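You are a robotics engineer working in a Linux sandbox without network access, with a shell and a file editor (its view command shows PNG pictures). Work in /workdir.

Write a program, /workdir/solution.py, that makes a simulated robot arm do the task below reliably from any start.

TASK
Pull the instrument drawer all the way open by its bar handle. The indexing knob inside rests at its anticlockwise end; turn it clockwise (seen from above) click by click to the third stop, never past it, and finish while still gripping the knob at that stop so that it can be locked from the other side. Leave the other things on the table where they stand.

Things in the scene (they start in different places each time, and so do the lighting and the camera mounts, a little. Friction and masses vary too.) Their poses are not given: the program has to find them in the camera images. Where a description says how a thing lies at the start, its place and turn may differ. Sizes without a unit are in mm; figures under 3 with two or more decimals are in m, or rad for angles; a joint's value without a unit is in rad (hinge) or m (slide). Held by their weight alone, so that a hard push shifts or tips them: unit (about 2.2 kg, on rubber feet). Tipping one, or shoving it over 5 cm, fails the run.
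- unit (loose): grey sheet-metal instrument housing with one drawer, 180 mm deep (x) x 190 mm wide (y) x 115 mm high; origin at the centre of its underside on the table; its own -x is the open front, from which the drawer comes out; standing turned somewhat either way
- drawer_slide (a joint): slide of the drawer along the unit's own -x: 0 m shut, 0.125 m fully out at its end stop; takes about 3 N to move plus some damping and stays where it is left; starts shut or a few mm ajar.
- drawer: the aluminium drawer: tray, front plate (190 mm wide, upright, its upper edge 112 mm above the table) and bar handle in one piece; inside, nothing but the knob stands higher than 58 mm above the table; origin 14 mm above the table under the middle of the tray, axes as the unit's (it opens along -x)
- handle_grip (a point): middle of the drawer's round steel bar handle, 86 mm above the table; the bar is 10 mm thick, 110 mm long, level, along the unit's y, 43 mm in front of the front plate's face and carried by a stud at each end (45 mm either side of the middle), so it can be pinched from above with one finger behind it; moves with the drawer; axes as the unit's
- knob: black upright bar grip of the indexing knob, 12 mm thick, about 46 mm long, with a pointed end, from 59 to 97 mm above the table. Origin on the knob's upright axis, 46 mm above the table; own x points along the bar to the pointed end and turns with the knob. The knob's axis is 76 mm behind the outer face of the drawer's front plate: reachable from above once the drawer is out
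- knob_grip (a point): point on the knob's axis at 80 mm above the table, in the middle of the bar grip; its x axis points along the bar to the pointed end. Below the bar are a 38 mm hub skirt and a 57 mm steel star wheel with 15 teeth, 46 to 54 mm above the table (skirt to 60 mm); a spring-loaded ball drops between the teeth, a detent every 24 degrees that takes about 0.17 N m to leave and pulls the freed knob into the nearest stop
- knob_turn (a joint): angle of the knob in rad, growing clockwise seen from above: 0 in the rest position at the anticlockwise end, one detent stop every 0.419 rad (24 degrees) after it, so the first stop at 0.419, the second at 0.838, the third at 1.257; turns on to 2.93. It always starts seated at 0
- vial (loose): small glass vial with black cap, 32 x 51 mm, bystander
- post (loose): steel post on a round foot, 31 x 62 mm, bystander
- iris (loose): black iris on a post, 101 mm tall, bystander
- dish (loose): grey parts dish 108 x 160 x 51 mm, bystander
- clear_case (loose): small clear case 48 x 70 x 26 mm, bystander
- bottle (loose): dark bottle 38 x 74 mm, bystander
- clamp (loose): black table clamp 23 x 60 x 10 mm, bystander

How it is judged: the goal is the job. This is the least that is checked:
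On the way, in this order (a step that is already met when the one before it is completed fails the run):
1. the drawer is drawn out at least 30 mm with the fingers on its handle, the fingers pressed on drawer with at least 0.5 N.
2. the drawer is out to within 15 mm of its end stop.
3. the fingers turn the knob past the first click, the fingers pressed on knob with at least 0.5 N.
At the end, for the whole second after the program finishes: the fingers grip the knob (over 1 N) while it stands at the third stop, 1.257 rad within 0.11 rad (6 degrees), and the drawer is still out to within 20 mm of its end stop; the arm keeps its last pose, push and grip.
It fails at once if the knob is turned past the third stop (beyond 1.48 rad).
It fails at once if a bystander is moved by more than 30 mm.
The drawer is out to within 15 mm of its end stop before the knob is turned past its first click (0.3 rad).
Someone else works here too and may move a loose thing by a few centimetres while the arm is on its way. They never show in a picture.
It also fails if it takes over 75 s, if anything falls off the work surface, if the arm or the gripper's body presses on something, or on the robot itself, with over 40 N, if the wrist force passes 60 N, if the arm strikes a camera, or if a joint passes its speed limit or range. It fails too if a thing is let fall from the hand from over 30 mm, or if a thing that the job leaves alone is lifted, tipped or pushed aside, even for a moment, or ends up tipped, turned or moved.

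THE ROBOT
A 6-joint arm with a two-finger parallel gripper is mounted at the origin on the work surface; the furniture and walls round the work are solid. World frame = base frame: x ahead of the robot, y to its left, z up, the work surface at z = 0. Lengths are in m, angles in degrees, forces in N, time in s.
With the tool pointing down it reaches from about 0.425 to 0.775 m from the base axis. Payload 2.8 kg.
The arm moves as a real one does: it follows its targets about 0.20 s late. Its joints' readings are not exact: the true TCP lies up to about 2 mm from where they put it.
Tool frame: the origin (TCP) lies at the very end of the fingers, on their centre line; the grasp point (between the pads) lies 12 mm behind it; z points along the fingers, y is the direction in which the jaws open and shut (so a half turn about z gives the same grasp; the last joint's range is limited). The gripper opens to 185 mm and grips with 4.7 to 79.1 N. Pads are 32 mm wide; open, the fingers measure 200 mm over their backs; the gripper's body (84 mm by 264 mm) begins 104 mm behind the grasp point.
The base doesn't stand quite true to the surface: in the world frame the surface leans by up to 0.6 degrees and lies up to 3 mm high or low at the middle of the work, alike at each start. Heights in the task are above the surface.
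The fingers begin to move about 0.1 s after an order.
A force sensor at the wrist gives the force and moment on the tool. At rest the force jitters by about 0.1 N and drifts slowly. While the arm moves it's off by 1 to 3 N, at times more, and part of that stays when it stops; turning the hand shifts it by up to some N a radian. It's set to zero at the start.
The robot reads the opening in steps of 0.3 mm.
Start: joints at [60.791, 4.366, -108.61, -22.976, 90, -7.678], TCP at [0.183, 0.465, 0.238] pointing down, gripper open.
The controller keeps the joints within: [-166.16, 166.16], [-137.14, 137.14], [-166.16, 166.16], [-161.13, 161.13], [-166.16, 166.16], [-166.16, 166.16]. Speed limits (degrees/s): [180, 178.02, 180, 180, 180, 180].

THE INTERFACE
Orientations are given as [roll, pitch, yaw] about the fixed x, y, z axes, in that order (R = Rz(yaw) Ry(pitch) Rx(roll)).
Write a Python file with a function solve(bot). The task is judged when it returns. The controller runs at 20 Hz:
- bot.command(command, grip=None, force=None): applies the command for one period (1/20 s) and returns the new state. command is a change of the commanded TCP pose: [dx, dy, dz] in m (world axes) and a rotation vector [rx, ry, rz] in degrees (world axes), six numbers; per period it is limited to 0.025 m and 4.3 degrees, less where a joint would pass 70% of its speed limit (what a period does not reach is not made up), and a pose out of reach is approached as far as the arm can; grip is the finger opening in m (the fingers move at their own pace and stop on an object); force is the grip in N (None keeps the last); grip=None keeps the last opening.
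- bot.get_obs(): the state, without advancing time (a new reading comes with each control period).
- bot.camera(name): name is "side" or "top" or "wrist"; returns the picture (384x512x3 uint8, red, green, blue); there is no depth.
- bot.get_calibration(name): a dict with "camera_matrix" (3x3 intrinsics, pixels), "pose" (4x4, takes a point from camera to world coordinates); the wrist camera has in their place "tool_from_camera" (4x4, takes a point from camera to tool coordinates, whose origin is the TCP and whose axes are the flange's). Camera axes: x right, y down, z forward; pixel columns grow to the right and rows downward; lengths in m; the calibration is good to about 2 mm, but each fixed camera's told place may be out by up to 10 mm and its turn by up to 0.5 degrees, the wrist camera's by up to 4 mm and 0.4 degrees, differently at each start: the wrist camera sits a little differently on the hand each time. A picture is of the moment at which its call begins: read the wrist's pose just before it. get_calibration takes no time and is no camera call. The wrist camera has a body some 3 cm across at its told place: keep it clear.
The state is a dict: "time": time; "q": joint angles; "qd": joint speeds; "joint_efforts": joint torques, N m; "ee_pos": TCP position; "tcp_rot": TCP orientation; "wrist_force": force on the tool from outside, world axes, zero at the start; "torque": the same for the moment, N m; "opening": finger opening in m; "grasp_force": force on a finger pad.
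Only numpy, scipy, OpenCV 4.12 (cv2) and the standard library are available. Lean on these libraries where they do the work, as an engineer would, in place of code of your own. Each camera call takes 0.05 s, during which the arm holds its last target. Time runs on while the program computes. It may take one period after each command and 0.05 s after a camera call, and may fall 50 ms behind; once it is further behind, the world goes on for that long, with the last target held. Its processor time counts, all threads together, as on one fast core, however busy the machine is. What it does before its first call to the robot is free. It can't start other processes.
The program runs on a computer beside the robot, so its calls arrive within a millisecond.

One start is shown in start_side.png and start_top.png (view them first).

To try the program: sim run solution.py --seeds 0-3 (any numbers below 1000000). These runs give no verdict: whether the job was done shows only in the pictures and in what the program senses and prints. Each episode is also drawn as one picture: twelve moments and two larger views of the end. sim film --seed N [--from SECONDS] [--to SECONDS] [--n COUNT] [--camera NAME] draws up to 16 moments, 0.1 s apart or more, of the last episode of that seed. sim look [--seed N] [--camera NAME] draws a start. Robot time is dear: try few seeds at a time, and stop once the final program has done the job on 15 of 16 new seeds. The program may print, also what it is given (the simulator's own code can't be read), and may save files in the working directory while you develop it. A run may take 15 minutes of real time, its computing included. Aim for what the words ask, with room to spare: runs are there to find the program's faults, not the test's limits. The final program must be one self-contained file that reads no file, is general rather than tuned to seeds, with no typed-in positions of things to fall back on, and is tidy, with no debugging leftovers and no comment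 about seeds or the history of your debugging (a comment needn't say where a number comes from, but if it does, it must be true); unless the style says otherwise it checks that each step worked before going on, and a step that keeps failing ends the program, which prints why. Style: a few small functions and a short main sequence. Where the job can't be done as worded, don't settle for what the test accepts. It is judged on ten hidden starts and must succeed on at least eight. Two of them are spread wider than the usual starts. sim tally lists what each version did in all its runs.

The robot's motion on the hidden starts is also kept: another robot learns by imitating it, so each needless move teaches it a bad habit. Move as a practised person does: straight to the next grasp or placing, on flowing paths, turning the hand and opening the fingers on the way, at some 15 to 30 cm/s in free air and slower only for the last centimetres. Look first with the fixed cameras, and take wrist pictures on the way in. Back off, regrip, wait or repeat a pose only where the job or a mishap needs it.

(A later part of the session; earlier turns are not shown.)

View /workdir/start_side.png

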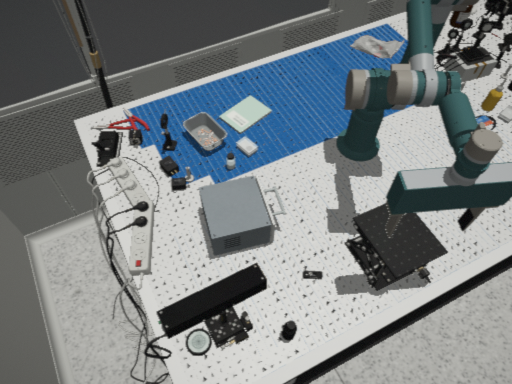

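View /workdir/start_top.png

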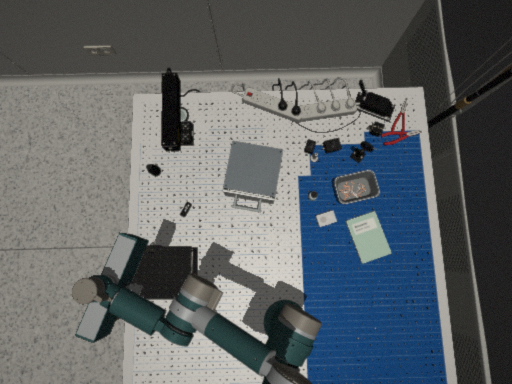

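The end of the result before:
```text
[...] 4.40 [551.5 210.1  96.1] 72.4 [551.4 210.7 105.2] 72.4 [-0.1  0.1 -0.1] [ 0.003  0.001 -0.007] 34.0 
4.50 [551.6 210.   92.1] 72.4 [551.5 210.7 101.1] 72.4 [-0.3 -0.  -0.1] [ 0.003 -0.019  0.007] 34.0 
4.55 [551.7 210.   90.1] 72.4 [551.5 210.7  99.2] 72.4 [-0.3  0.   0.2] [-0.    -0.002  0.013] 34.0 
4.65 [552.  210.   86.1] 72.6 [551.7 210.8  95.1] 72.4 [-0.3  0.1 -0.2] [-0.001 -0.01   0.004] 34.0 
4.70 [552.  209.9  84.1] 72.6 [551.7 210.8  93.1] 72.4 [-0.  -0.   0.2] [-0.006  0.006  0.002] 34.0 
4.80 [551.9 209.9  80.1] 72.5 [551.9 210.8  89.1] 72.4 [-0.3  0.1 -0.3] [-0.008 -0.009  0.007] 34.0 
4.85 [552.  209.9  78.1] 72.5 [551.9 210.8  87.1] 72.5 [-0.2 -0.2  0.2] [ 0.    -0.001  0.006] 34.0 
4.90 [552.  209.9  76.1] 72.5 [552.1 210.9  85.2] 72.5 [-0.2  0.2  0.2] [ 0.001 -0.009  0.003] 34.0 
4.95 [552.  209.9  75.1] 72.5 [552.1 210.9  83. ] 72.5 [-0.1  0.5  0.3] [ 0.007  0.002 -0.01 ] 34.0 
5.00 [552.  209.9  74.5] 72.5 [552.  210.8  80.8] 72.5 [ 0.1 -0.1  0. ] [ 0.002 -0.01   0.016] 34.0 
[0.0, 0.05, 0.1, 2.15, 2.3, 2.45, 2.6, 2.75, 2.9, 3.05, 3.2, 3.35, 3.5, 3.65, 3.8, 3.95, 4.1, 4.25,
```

```bash
cd /workdir; cp solution.py solution_dev_prints.txt; sed -i '/#DEV/d' solution.py; cat solution.py; sim run solution.py --seeds 100-107
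```

```text
"""Pull the instrument drawer open, then turn the knob inside it to its third stop.

Poses are arrays [x, y, z, yaw] in m and degrees; the hand always points down.
"""
from collections import namedtuple

import cv2
import numpy as np
from scipy.interpolate import BSpline
from scipy.spatial.transform import Rotation

X, Y, Z = np.eye(3)
PERIOD = 0.05
LAG = 0.2
OPENING = 0.034          # clears the bar or the knob, and fits between bar and front plate
LID_HEIGHT = 0.115
LID_TO_HANDLE = 0.143
HANDLE_TO_KNOB = 0.119
TRAVEL = 0.125
CLICK = 24.0
BUMP = 7.0               # upward force that means a fingertip has landed on something


class Failure(Exception):
    """A step did not work."""


def turn(yaw):
    return Rotation.from_euler("z", yaw, degrees=True).as_matrix()


def transform(rotation, position):
    return np.vstack([np.column_stack([rotation, position]), [0, 0, 0, 1]])


def nearest_turn(yaw, reference):
    return reference + (yaw - reference + 180) % 360 - 180


def shifted(pose, x=0.0, y=0.0, z=0.0, yaw=0.0):
    """The pose moved along its own axes."""
    return pose + np.r_[turn(pose[3]) @ [x, y, z], yaw]


# ---------------------------------------------------------------- seeing

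def edges(*lines):
    """Edge model from (start mm, end mm, direction across, sign of the brightness step, samples)."""
    return np.array([[*point / 1000, *across, sign]
                     for start, end, across, sign, count in lines
                     for point in np.linspace(start, end, count)])


# Origin on the table under the middle of the handle.
DRAWER_EDGES = edges(((43.4, -90, 112), (43.4, 92, 112), X, 1, 22), ((50.5, -90, 112), (50.5, 92, 112), X, -1, 10),
               ((42, -90, 14), (42, 90, 14), X, -1, 10), ((43, 95, 20), (43, 95, 108), Y, 1, 6),
               ((70, 95, 115), (200, 95, 115), Y, 0, 12),
               *[((x, -50, 86), (x, 50, 86), X, 0, 10) for x in (-5, 5)],
               *[((9, y, 86), (39, y, 86), Y, 0, 5) for y in (-49, -41, 41, 49)])

# Origin on the table under the axis: the skirt's rim, the bar's tail and sides, its white stripe.
RIM = [(np.cos(a), np.sin(a), 0) for a in np.arange(32) * np.pi / 16]
KNOB_EDGES = edges(*[((18.6 * c, 18.6 * s, 57 - 3 * c),) * 2 + ((c, s, 0), 1, 1) for c, s, _ in RIM],
             ((-21, -4, 96), (-21, 4, 96), -X, 1, 6),
             *[((-20, 5.6 * k, 95), (14, 5.6 * k, 95), k * Y, 1, 10) for k in (1, -1)],
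             *[((5, 1.2 * k, 97), (19, 1.2 * k, 97), -k * Y, 1, 10) for k in (1, -1)])


class View:
    """A picture with its projection; hidden marks the pixels to ignore."""

    def __init__(self, image, matrix, pose, hidden=None):
        self.image, self.hidden = image, hidden
        self.projection = matrix @ np.linalg.inv(pose)[:3]
        grey = cv2.cvtColor(image, cv2.COLOR_RGB2GRAY).astype(np.float32)
        self.tone = grey / (cv2.blur(grey, (31, 31)) + 10)

    def pixels(self, points):
        q = points @ self.projection[:, :3].T + self.projection[:, 3]
        return q[:, :2] / q[:, 2:]

    def plan(self, pose, count, step):
        """The picture redrawn on the level plane through pose, count cells to each side."""
        corner = shifted(pose, -count * step, -count * step)[:3]
        plane = np.vstack([np.column_stack([turn(pose[3])[:, :2] * step, corner]), Z])
        return cv2.warpPerspective(self.image, self.projection @ plane, (2 * count + 1,) * 2,
                                   flags=cv2.INTER_LINEAR | cv2.WARP_INVERSE_MAP)

    def match(self, model, places, yaws, blur):
        """How well the model's edges show (up to 1), for each yaw and place."""
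        tone = cv2.GaussianBlur(self.tone, (0, 0), blur)
        if self.hidden is not None:
            tone[self.hidden] = np.nan
        base = np.float32(places @ self.projection[:, :3].T + self.projection[:, 3])
        sign, scores = np.float32(model[:, 6]), []
        for yaw in yaws:
            points, across = model[:, :3] @ turn(yaw).T, model[:, 3:6] @ turn(yaw).T
            middle = points + places.mean(0)
            side = self.pixels(middle + across / 1000) - self.pixels(middle)
            side = np.float32(side * (blur + 0.3) / np.linalg.norm(side, axis=1, keepdims=True))
            q = np.float32(points @ self.projection[:, :3].T)
            depth = base[:, 2:] + q[:, 2]
            u, v = (base[:, :1] + q[:, 0]) / depth, (base[:, 1:2] + q[:, 1]) / depth
            ahead, behind = (cv2.remap(tone, u + k * side[:, 0], v + k * side[:, 1], cv2.INTER_LINEAR,
                                       borderValue=np.nan) for k in (1, -1))
            rise = cv2.patchNaNs(ahead - behind, 0)
            scores.append((np.where(sign == 0, np.abs(rise), rise * sign) / (np.abs(rise) + 0.2)).mean(1))
        return np.array(scores)

    def fit(self, model, pose, *stages):
        """Coarse-to-fine search; a stage is (xyz reach mm, step mm, yaw reach, yaw step, blur px)."""
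        for reach, step, swing, yaw_step, blur in stages:
            offsets = np.meshgrid(*[np.arange(-r, r + step / 2, step) for r in reach])
            places = pose[:3] + np.stack(offsets, -1).reshape(-1, 3) / 1000
            yaws = pose[3] + np.arange(-swing, swing + yaw_step / 2, yaw_step)
            scores = self.match(model, places, yaws, blur)
            i, j = np.unravel_index(scores.argmax(), scores.shape)
            pose = np.r_[places[j], yaws[i]]
        return pose, scores.max()


def lid_scores(plan):
    """Where a plain 180 x 190 mm rectangle with sharp sides lies in a plan of 5 mm cells.

    The peaks are widened, since two cameras may disagree by a few centimetres.
    """
    gx, gy = (np.minimum(np.abs(cv2.Sobel(plan, cv2.CV_32F, dx, 1 - dx)).max(2) / 8, 10) for dx in (1, 0))
    ends, sides = cv2.blur(gx - gy / 2, (1, 37)), cv2.blur(gy - gx / 2, (35, 1))
    outline = sum(np.roll(ends, 18 * k, 1) + np.roll(sides, 19 * k, 0) for k in (1, -1)) / 4
    scores = outline - 2 * cv2.blur(gx + gy, (31, 33))
    return cv2.GaussianBlur(cv2.dilate(scores, np.ones((9, 9))), (0, 0), 1.5)


def find_handle(bot):
    """Rough pose of the handle, from the unit's lid as the two fixed cameras see it."""
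    views = []
    for name in ("top", "side"):
        calibration = bot.get_calibration(name)
        views.append(View(bot.camera(name), calibration["camera_matrix"], calibration["pose"]))
    count, step, found = 80, 0.005, []
    for yaw in range(-45, 46, 3):
        workspace = np.array([0.6, 0.0, LID_HEIGHT, yaw])
        scores = sum(lid_scores(view.plan(workspace, count, step)) for view in views)
        _, score, _, cell = cv2.minMaxLoc(scores)
        found.append((score, shifted(workspace, *(np.array(cell) - count) * step)))
    score, lid = max(found, key=lambda item: item[0])
    if score < 5:
        raise Failure("the unit is not to be seen in the fixed cameras")
    # The lid is nearly square: its front is the side at which the drawer shows.
    sides = [shifted(shifted(lid, yaw=yaw), x=-LID_TO_HANDLE, z=-LID_HEIGHT)
             for yaw in (0, 90, -90) if abs(lid[3] + yaw) < 70]
    return max(sides, key=lambda side: views[0].fit(DRAWER_EDGES, side, ((24, 24, 0), 2, 3, 3, 0.7))[1])


class WristCamera:
    """The wrist camera, its told mount corrected by where it sees the finger pads."""

    def __init__(self, bot):
        self.bot = bot
        calibration = bot.get_calibration("wrist")
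        self.matrix, self.mount = calibration["camera_matrix"], calibration["tool_from_camera"]
        half = bot.get_obs()["opening"] * 500
        pads = edges(*[line for k in (1, -1) for line in (
            ((-12, k * half, -2.5), (12, k * half, -2.5), -k * Y, 1, 14),
            ((-14, k * half, -4), (-14, k * half, -30), -X, 1, 14),
            ((14, k * half, -4), (14, k * half, -30), X, 1, 6))])
        seen, score = View(bot.camera("wrist"), self.matrix, self.mount).fit(
            pads, np.zeros(4), ((7, 7, 7), 1, 0, 1, 1.2), ((1, 1, 1.5), 0.25, 0.9, 0.15, 0.7))
        if score > 0.4:
            self.mount = np.linalg.solve(transform(turn(seen[3]), seen[:3]), self.mount)

    def look(self):
        """A picture with the hand itself masked out."""
        state = self.bot.get_obs()
        image = self.bot.camera("wrist")
        hidden = np.zeros(image.shape[:2], np.uint8)
        hidden[305:] = 1
        for k in (1, -1):
            finger = np.array([[x, k * (state["opening"] / 2 + y), z, 1] for x in (-0.019, 0.019)
                               for y, z in ((-0.002, 0.002), (0.009, 0.002), (-0.002, -0.1), (0.022, -0.1))])
            q = finger @ (self.matrix @ np.linalg.inv(self.mount)[:3]).T
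            cv2.fillConvexPoly(hidden, cv2.convexHull(np.int32(q[:, :2] / q[:, 2:])), 1)
        tool = transform(Rotation.from_euler("xyz", state["tcp_rot"], degrees=True).as_matrix(), state["ee_pos"])
        return View(image, self.matrix, tool @ self.mount, hidden > 0)


def see_drawer(view, guess):
    pose, score = view.fit(DRAWER_EDGES, guess, ((51, 51, 0), 3, 12, 3, 1.8), ((4, 4, 0), 1, 3, 1, 1.0),
                           ((1, 1, 0), 1 / 3, 0.75, 0.25, 0.7))
    return pose if score > 0.18 else None


def see_knob(view, guess):
    """Tries every angle near the guess; failing that, looks farther off for the round skirt first."""
    near = ((6, 6, 0), 1.5, 180, 6, 1.2), ((2, 2, 0), 0.4, 5, 1, 0.7)
    pose, score = view.fit(KNOB_EDGES, guess, *near)
    if score < 0.27:
        pose, score = view.fit(KNOB_EDGES, guess, ((45, 45, 0), 3, 0, 1, 1.8), *near)
    pose[3] = nearest_turn(pose[3], guess[3])
    return pose if score >= 0.27 else None


# ---------------------------------------------------------------- moving

class Glide:
    """A value that runs to its goal with bounded speed and acceleration."""

    def __init__(self, value, acceleration):
        self.value, self.velocity, self.acceleration = value, value * 0.0, acceleration

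    def step(self, goal, speed, dt=PERIOD):
        error = goal - self.value
        distance = np.linalg.norm(error) + 1e-9
        wanted = error / distance * min(speed, np.sqrt(1.2 * self.acceleration * distance), distance / 0.1)
        change = wanted - self.velocity
        self.velocity = self.velocity + change * min(1, self.acceleration * dt / (np.linalg.norm(change) + 1e-9))
        self.value = self.value + self.velocity * dt

    def halt(self, value):
        self.value, self.velocity = value, value * 0.0


class Path:
    """A smooth curve that rounds off the given corners, looked up by distance along it."""

    def __init__(self, corners):
        knots = np.r_[0, 0, np.linspace(0, 1, len(corners) - 1), 1, 1]
        self.points = BSpline(knots, np.array(corners), 2)(np.linspace(0, 1, 200))
        self.distances = np.r_[0, np.linalg.norm(np.diff(self.points, axis=0), axis=1).cumsum()]
        self.length = self.distances[-1]

    def at(self, distance):
        return np.array([np.interp(distance, self.distances, axis) for axis in self.points.T])


class Arm:
    """The commanded pose and the latest state."""

    def __init__(self, bot):
        self.bot, self.state = bot, bot.get_obs()
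        self.target = np.r_[self.state["ee_pos"], self.state["tcp_rot"][2]]
        self.tare()

    def tare(self):
        self.zero = np.r_[self.state["wrist_force"], self.state["torque"][2]]

    @property
    def yaw(self):
        return nearest_turn(self.state["tcp_rot"][2], self.target[3])

    @property
    def force(self):
        return self.state["wrist_force"] - self.zero[:3]

    @property
    def twist(self):
        """Moment about the vertical; positive resists a clockwise turn."""
        return self.state["torque"][2] - self.zero[3]

    def send(self, target, grip=None, force=None):
        change = target - self.target
        change[:3] *= min(1, 0.0245 / (np.linalg.norm(change[:3]) + 1e-9))
        change[3] = np.clip(change[3], -4.2, 4.2)
        self.state = self.bot.command([*change[:3], 0, 0, change[3]], grip, force)
        self.target = self.target + change

    def wait(self, done, grip=None, force=None):
        """Hold the pose until done(), for a second at most."""
        for _ in range(20):
            self.send(self.target, grip, force)
            if done():
                return True
        return False

    def holds(self, part):
        return self.state["grasp_force"] > part.grip / 2 and abs(self.state["opening"] - part.thickness) < 0.003


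def reach(arm, camera, part, pose, corners):
    """Flow along corners (offsets from the grasp) onto a part, following it with the wrist camera.

    The fingers go down beside the part only while they are lined up with a fresh sighting of it,
    and draw back if it is shifted under them or they meet something. Returns the part's last pose.
    """
    goal = shifted(pose, z=part.height, yaw=part.hand_yaw)
    path = Path([arm.target[:3] - goal[:3], *corners, np.zeros(3)])
    progress, place, yaw = Glide(0.0, 0.6), Glide(goal[:3], 0.5), Glide(arm.target[3], 250)
    above_lid, above_part = path.length - 0.054, path.length - 0.034
    sighted = False
    for tick in range(200):
        left, dt = path.length - progress.value, PERIOD
        if 0.008 < left < 0.14 and tick % 2 == 0:
            seen, dt = part.see(camera.look(), pose), 2 * PERIOD
            sighted = seen is not None
            if sighted:
                pose = seen if np.linalg.norm((seen - pose)[:3]) > 0.003 else (seen + pose) / 2
                goal = shifted(pose, z=part.height, yaw=part.hand_yaw)
        lined_up = np.linalg.norm(goal[:3] - place.value) < 0.005 and abs(goal[3] - yaw.value) < 15
        if arm.force[2] > BUMP:
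            progress.halt(min(progress.value, above_lid - 0.015))
        stop = path.length
        if not (sighted and lined_up):
            if progress.value > above_lid and progress.velocity > 0.02:
                progress.halt(max(above_lid, progress.value - progress.velocity * LAG))
            stop = np.clip(progress.value, above_lid, above_part)
        progress.step(stop, np.interp(left, [0.05, 0.14], [part.creep, 0.25]), dt)
        free = lined_up or arm.state["ee_pos"][2] > 0.1
        place.step(goal[:3] if free else place.value, 0.15, dt)
        yaw.step(goal[3] if free else yaw.value, 55, dt)
        arm.send(np.r_[place.value + path.at(progress.value), yaw.value], OPENING)
        if left < 0.002 and np.linalg.norm(arm.state["ee_pos"] - goal[:3]) < 0.005:
            return pose
    raise Failure(f"could not line the fingers up with the {part.name}")


def release(arm):
    if not arm.wait(lambda: arm.state["opening"] > OPENING / 2, grip=OPENING):
        raise Failure("the fingers do not open")


def grasp(arm, camera, part, pose, corners):
    """Reach for a part and close on it; after a miss, lift and try once more."""
    for _ in range(2):
        pose = reach(arm, camera, part, pose, corners)
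        arm.tare()
        if arm.wait(lambda: arm.holds(part), grip=0.0, force=part.grip):
            return pose
        release(arm)
        corners = [0.08 * Z, 0.08 * Z]
    raise Failure(f"the fingers keep missing the {part.name}")


# ---------------------------------------------------------------- the job

Part = namedtuple("Part", "name see height hand_yaw thickness grip creep")
HANDLE = Part("handle", see_drawer, height=0.074, hand_yaw=90, thickness=0.010, grip=15, creep=0.04)
KNOB = Part("knob", see_knob, height=0.068, hand_yaw=0, thickness=0.012, grip=35, creep=0.06)


def grasp_handle(arm, camera, handle):
    """Sweep over at the starting height and curve down onto the bar; returns the way out."""
    level = (arm.target[2] - HANDLE.height) * Z
    handle = grasp(arm, camera, HANDLE, handle, [level - turn(handle[3]) @ X * 0.04, 0.07 * Z])
    return -turn(handle[3]) @ X


def pull_drawer(arm, out):
    """Pull, slowly at the last, until the drag rises at the end stop; the fingers then start to open."""
    start, pulled, least = arm.state["ee_pos"], Glide(0.0, 0.5), np.inf
    while pulled.value < TRAVEL + 0.015:
        pulled.step(2 * TRAVEL, np.interp(pulled.value, [0.075, 0.105], [0.16, 0.025]))
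        arm.send(arm.target + np.r_[out * pulled.velocity * PERIOD, 0])
        travel, drag = (arm.state["ee_pos"] - start) @ out, -arm.force @ out
        if not arm.holds(HANDLE) or drag > 20:
            raise Failure("the handle slipped or the drawer jammed")
        if travel > 0.09:
            least = min(least, drag)
            if drag > least + 2:
                lead = (arm.target[:3] - arm.state["ee_pos"]) @ out
                arm.send(arm.target - np.r_[out * lead, 0], OPENING)
                return
    raise Failure("the drawer's end stop was not felt")


def grasp_knob(arm, camera, out):
    """Let go of the handle and arc over the front plate onto the knob."""
    knob = np.r_[(arm.target[:3] - HANDLE_TO_KNOB * out)[:2], 0, arm.target[3]]
    seen = see_knob(camera.look(), knob)
    knob = knob if seen is None else seen
    release(arm)
    back = (arm.target - knob)[:3] * (X + Y)
    grasp(arm, camera, KNOB, knob, [back + 0.03 * Z, back + 0.08 * Z, 0.08 * Z, 0.025 * Z])


def click(arm, yaw):
    """Turn on to the next stop, expected at yaw; returns the (yaw, twist) readings on the way."""
    start, felt = arm.target[3], []
    for phase in np.linspace(0, 1.25, 16)[1:].clip(0, 1):
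        arm.send(np.r_[arm.target[:3], start + (yaw - start) * np.sin(phase * np.pi / 2) ** 2])
        felt.append((arm.yaw, arm.twist))
    twist = np.array(felt)[:, 1]
    if not arm.holds(KNOB) or twist[:9].max() - twist[9:].min() < 0.1:
        raise Failure("the knob slipped or did not click")
    return felt


def turn_knob(arm):
    """Three clicks; the third is aimed from where the ball was felt to seat in the first stop."""
    first = arm.target[3] - CLICK
    yaws, twists = np.transpose(click(arm, first) + click(arm, first - CLICK))
    near = np.abs(yaws - first) < CLICK / 3
    yaws, twists = yaws[near], twists[near]
    steepest = np.diff(twists).argmax()
    third = yaws[steepest:steepest + 2].mean() - 2 * CLICK
    click(arm, third)
    if not arm.wait(lambda: arm.holds(KNOB) and abs(arm.yaw - third) < 0.5):
        raise Failure("the knob did not settle in the third stop")


def solve(bot):
    try:
        camera = WristCamera(bot)
        handle = find_handle(bot)
        arm = Arm(bot)
        out = grasp_handle(arm, camera, handle)
        pull_drawer(arm, out)
        grasp_knob(arm, camera, out)
        turn_knob(arm)
        print("Done: the drawer is open and the knob is held at its third stop.")
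    except Failure as failure:
        print(f"Stopped: {failure}.")
seed 100: ran (12.71 s, 0.06 s of it while the program computed)
  peaks (forces smoothed over 0.04 s; joint_speed as a share of its limit): {'wrist_N': 9.92, 'joint_speed': 0.44}
  printed:
    Done: the drawer is open and the knob is held at its third stop.
seed 101: ran (12.97 s, 0.07 s of it while the program computed)
  peaks (forces smoothed over 0.04 s; joint_speed as a share of its limit): {'wrist_N': 11.41, 'joint_speed': 0.38}
  printed:
    Done: the drawer is open and the knob is held at its third stop.
seed 102: ran (12.81 s, 0.06 s of it while the program computed)
  peaks (forces smoothed over 0.04 s; joint_speed as a share of its limit): {'wrist_N': 10.31, 'joint_speed': 0.33}; upsets: ['unit was moved 26 mm at 2.3 s']
  printed:
    Done: the drawer is open and the knob is held at its third stop.
seed 103: ran (12.61 s, 0.06 s of it while the program computed)
  peaks (forces smoothed over 0.04 s; joint_speed as a share of its limit): {'wrist_N': 10.44, 'joint_speed': 0.49}; upsets: ['unit was moved 18 mm at 2.2 s']
  printed:
    Done: the drawer is open and the knob is held at its third stop.
seed 104: ran (13.01 s, 0.06 s of it while the program computed)
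  peaks (forces smoothed over 0.04 s; joint_speed as a share of its limit): {'wrist_N': 11.06, 'joint_speed': 0.37}
  printed:
    Done: the drawer is open and the knob is held at its third stop.
seed 105: ran (13.11 s, 0.06 s of it while the program computed)
  peaks (forces smoothed over 0.04 s; joint_speed as a share of its limit): {'wrist_N': 11.31, 'joint_speed': 0.33}; upsets: ['unit was moved 29 mm at 2.4 s']
  printed:
    Done: the drawer is open and the knob is held at its third stop.
seed 106: ran (12.66 s, 0.06 s of it while the program computed)
  peaks (forces smoothed over 0.04 s; joint_speed as a share of its limit): {'wrist_N': 10.58, 'joint_speed': 0.33}
  printed:
    Done: the drawer is open and the knob is held at its third stop.
seed 107: ran (13.22 s, 0.07 s of it while the program computed)
  peaks (forces smoothed over 0.04 s; joint_speed as a share of its limit): {'wrist_N': 11.19, 'joint_speed': 0.43}
  printed:
    Done: the drawer is open and the knob is held at its third stop.
seed 100 drawn, picture: /workdir/pics/film_32_100.png
seed 101 drawn, picture: /workdir/pics/film_32_101.png
seed 102 drawn, picture: /workdir/pics/film_32_102.png
seed 103 drawn, picture: /workdir/pics/film_32_103.png
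seed 104 drawn, picture: /workdir/pics/film_32_104.png
seed 105 drawn, picture: /workdir/pics/film_32_105.png
seed 106 drawn, picture: /workdir/pics/film_32_106.png
seed 107 drawn, picture: /workdir/pics/film_32_107.png
8 run
```

```bash
cd /workdir; cat > ends.py <<'E'
import sys,glob,cv2,numpy as np
I=[cv2.imread(f)[675:] for f in sorted(glob.glob(sys.argv[1]))]
I=[np.hstack([i[:,:600],i[60:,720:1060][:330].repeat(1,0) if 0 else i[:,740:1040]]) for i in I]
cv2.imwrite('v_w.png',np.vstack([np.hstack(I[i:i+2]) for i in range(0,len(I),2)]))
E
python3 ends.py 'pics/film_32_*'
```

View /workdir/v_w.png

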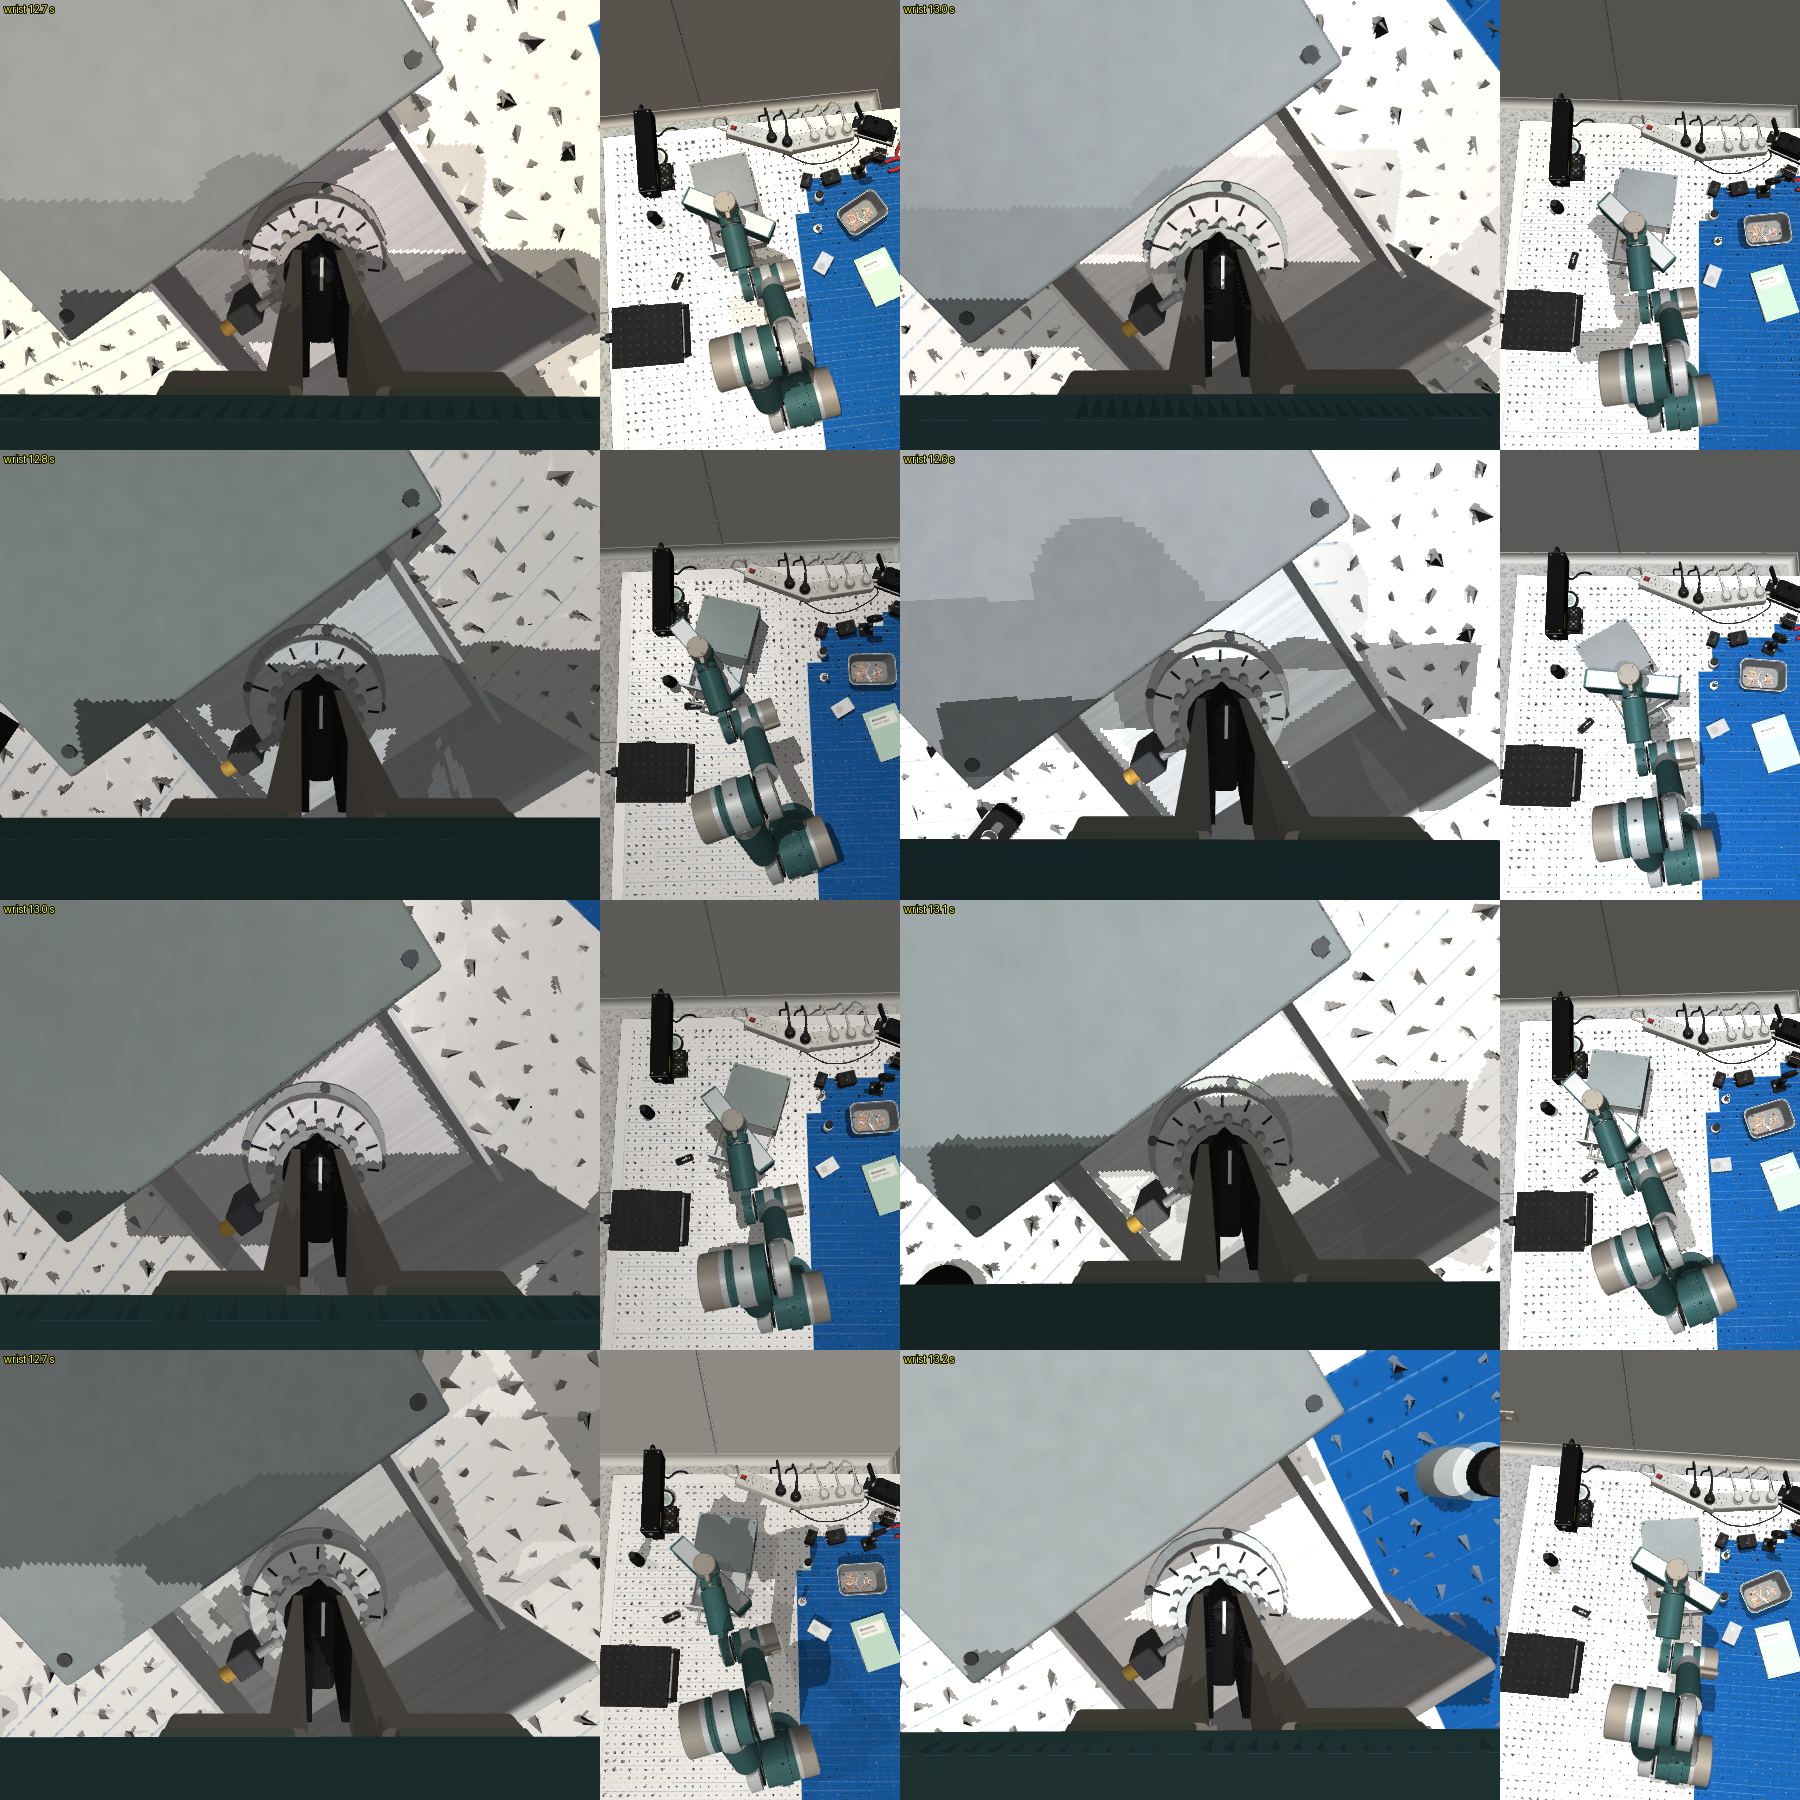

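```bash
cd /workdir; python3 - <<'E'
s=open('solution.py').read()
def rep(a,b):
    global s
    assert a in s,a
    s=s.replace(a,b)
def between(a,b,new):
    global s
    s=s[:s.index(a)]+new+s[s.index(b):]
between("def edges(","class View",'''def edges(*lines):
    """Edge model from lines (start mm, end mm, direction across, sign, samples).

    sign is 1 where the picture brightens across the edge, -1 where it darkens, 0 for either.
    """
    return np.array([[*point / 1000, *across, sign]
                     for start, end, across, sign, count in lines
                     for point in np.linspace(start, end, count)])


# Origin on the table under the middle of the handle.
DRAWER_EDGES = edges(
    ((43.4, -90, 112), (43.4, 92, 112), X, 1, 22),                              # top of the front plate
    ((50.5, -90, 112), (50.5, 92, 112), X, -1, 10),
    ((42, -90, 14), (42, 90, 14), X, -1, 10),                                   # its foot
    ((43, 95, 20), (43, 95, 108), Y, 1, 6),                                     # its side
    ((70, 95, 115), (200, 95, 115), Y, 0, 12),                                  # side of the lid
    *[((x, -50, 86), (x, 50, 86), X, 0, 10) for x in (-5, 5)],                  # bar
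    *[((9, y, 86), (39, y, 86), Y, 0, 5) for y in (-49, -41, 41, 49)])          # studs

# Origin on the table under the knob's axis.
RIM = [(np.cos(a), np.sin(a)) for a in np.arange(32) * np.pi / 16]
KNOB_EDGES = edges(
    *[((18.6 * c, 18.6 * s, 57 - 3 * c),) * 2 + ((c, s, 0), 1, 1) for c, s in RIM],   # skirt
    ((-21, -4, 96), (-21, 4, 96), -X, 1, 6),                                          # tail of the bar
    *[((-20, 5.6 * k, 95), (14, 5.6 * k, 95), k * Y, 1, 10) for k in (1, -1)],        # its sides
    *[((5, 1.2 * k, 97), (19, 1.2 * k, 97), -k * Y, 1, 10) for k in (1, -1)])         # its white stripe


''')
rep("nearest_turn(pose[3], guess[3])","nearest_turn(pose[3], 0)")
between("def reach(","def release",'''def blend(pose, seen):
    """Averages out the jitter between sightings, but follows a real change at once."""
    change = seen - pose
    return seen if np.linalg.norm(change[:3]) > 0.003 or abs(change[3]) > 5 else pose + change / 2


def safe_stop(progress, length, ready, bumped):
    """How far the hand may go along its approach; takes back progress that is no longer safe."""
    above_lid, above_part = length - 0.054, length - 0.034
    if bumped:
        progress.halt(min(progress.value, above_lid - 0.015))
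    if ready:
        return length
    if progress.value > above_lid and progress.velocity > 0.02:
        progress.halt(max(above_lid, progress.value - progress.velocity * LAG))
    return np.clip(progress.value, above_lid, above_part)


def reach(arm, camera, part, pose, corners):
    """Flow along corners (offsets from the grasp) onto a part, following it with the wrist camera.

    The fingers go down beside the part only while they are lined up with a fresh sighting of it.
    Returns the part's last pose.
    """
    goal = shifted(pose, z=part.height, yaw=part.hand_yaw)
    path = Path([arm.target[:3] - goal[:3], *corners, np.zeros(3)])
    progress, place, yaw = Glide(0.0, 0.6), Glide(goal[:3], 0.5), Glide(arm.target[3], 250)
    seen = None
    for tick in range(200):
        left, dt = path.length - progress.value, PERIOD
        if 0.008 < left < 0.14 and tick % 2 == 0:
            seen, dt = part.see(camera.look(), pose), 2 * PERIOD
            pose = pose if seen is None else blend(pose, seen)
            goal = shifted(pose, z=part.height, yaw=part.hand_yaw)
        lined_up = np.linalg.norm(goal[:3] - place.value) < 0.005 and abs(goal[3] - yaw.value) < 15
        stop = safe_stop(progress, path.length, lined_up and seen is not None, arm.force[2] > BUMP)
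        progress.step(stop, np.interp(left, [0.05, 0.14], [part.creep, 0.25]), dt)
        free = lined_up or arm.state["ee_pos"][2] > CLEAR_HEIGHT
        place.step(goal[:3] if free else place.value, 0.15, dt)
        yaw.step(goal[3] if free else yaw.value, 55, dt)
        arm.send(np.r_[place.value + path.at(progress.value), yaw.value], OPENING)
        if left < 0.002 and np.linalg.norm(arm.state["ee_pos"] - goal[:3]) < 0.005:
            return pose
    raise Failure(f"could not line the fingers up with the {part.name}")


''')
rep("LID_HEIGHT = 0.115\n","CLEAR_HEIGHT = 0.1       # above this the fingertips may move sideways over the bar or the knob\nLID_HEIGHT = 0.115\n")
between("def pull_drawer","def grasp_knob",'''def pull_drawer(arm, out):
    """Pull, slowly at the last, until the drag rises at the end stop or the whole stroke is covered."""
    start, pulled, drags = arm.state["ee_pos"], Glide(0.0, 0.5), []
    while pulled.value < TRAVEL + 0.02:
        pulled.step(2 * TRAVEL, np.interp(pulled.value, [0.075, 0.105], [0.16, 0.025]))
        arm.send(arm.target + np.r_[out * pulled.velocity * PERIOD, 0])
        travel, drag = (arm.state["ee_pos"] - start) @ out, -arm.force @ out
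        if not arm.holds(HANDLE) or drag > 20:
            raise Failure("the handle slipped or the drawer jammed")
        if travel > 0.09:
            drags.append(drag)
            if min(drags[-2:]) > min(drags) + 2 or travel > TRAVEL + 0.005:
                lead = (arm.target[:3] - arm.state["ee_pos"]) @ out
                arm.send(arm.target - np.r_[out * lead, 0], OPENING)
                return
    raise Failure("the drawer did not come all the way out")


''')
open('solution.py','w').write(s)
E
sim run solution.py --seeds 200-207 | grep -v drawn
```

```text
seed 200: ran (12.91 s, 0.06 s of it while the program computed)
  peaks (forces smoothed over 0.04 s; joint_speed as a share of its limit): {'wrist_N': 11.43, 'joint_speed': 0.44}
  printed:
    Done: the drawer is open and the knob is held at its third stop.
seed 201: ran (12.96 s, 0.06 s of it while the program computed)
  peaks (forces smoothed over 0.04 s; joint_speed as a share of its limit): {'wrist_N': 9.93, 'joint_speed': 0.33}
  printed:
    Done: the drawer is open and the knob is held at its third stop.
seed 202: ran (12.71 s, 0.06 s of it while the program computed)
  peaks (forces smoothed over 0.04 s; joint_speed as a share of its limit): {'wrist_N': 10.78, 'joint_speed': 0.38}
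  printed:
    Done: the drawer is open and the knob is held at its third stop.
seed 203: ran (13.6 s, 0.05 s of it while the program computed)
  peaks (forces smoothed over 0.04 s; joint_speed as a share of its limit): {'wrist_N': 11.14, 'joint_speed': 0.43}; upsets: ['unit was moved 23 mm at 2.9 s']
  printed:
    Done: the drawer is open and the knob is held at its third stop.
seed 204: ran (13.17 s, 0.07 s of it while the program computed)
  peaks (forces smoothed over 0.04 s; joint_speed as a share of its limit): {'wrist_N': 12.28, 'joint_speed': 0.38}
  printed:
    Done: the drawer is open and the knob is held at its third stop.
seed 205: ran (1.5 s, 0.05 s of it while the program computed)
  peaks (forces smoothed over 0.04 s; joint_speed as a share of its limit): {'wrist_N': 0.15, 'joint_speed': 0.0}
  printed:
    Stopped: the unit is not to be seen in the fixed cameras.
seed 206: ran (13.12 s, 0.07 s of it while the program computed)
  peaks (forces smoothed over 0.04 s; joint_speed as a share of its limit): {'wrist_N': 9.5, 'joint_speed': 0.41}; upsets: ['unit was moved 22 mm at 2.9 s']
  printed:
    Done: the drawer is open and the knob is held at its third stop.
seed 207: ran (12.7 s, 0.05 s of it while the program computed)
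  peaks (forces smoothed over 0.04 s; joint_speed as a share of its limit): {'wrist_N': 10.28, 'joint_speed': 0.33}; upsets: ['unit was moved 16 mm at 2.1 s']
  printed:
    Done: the drawer is open and the knob is held at its third stop.
8 run
```

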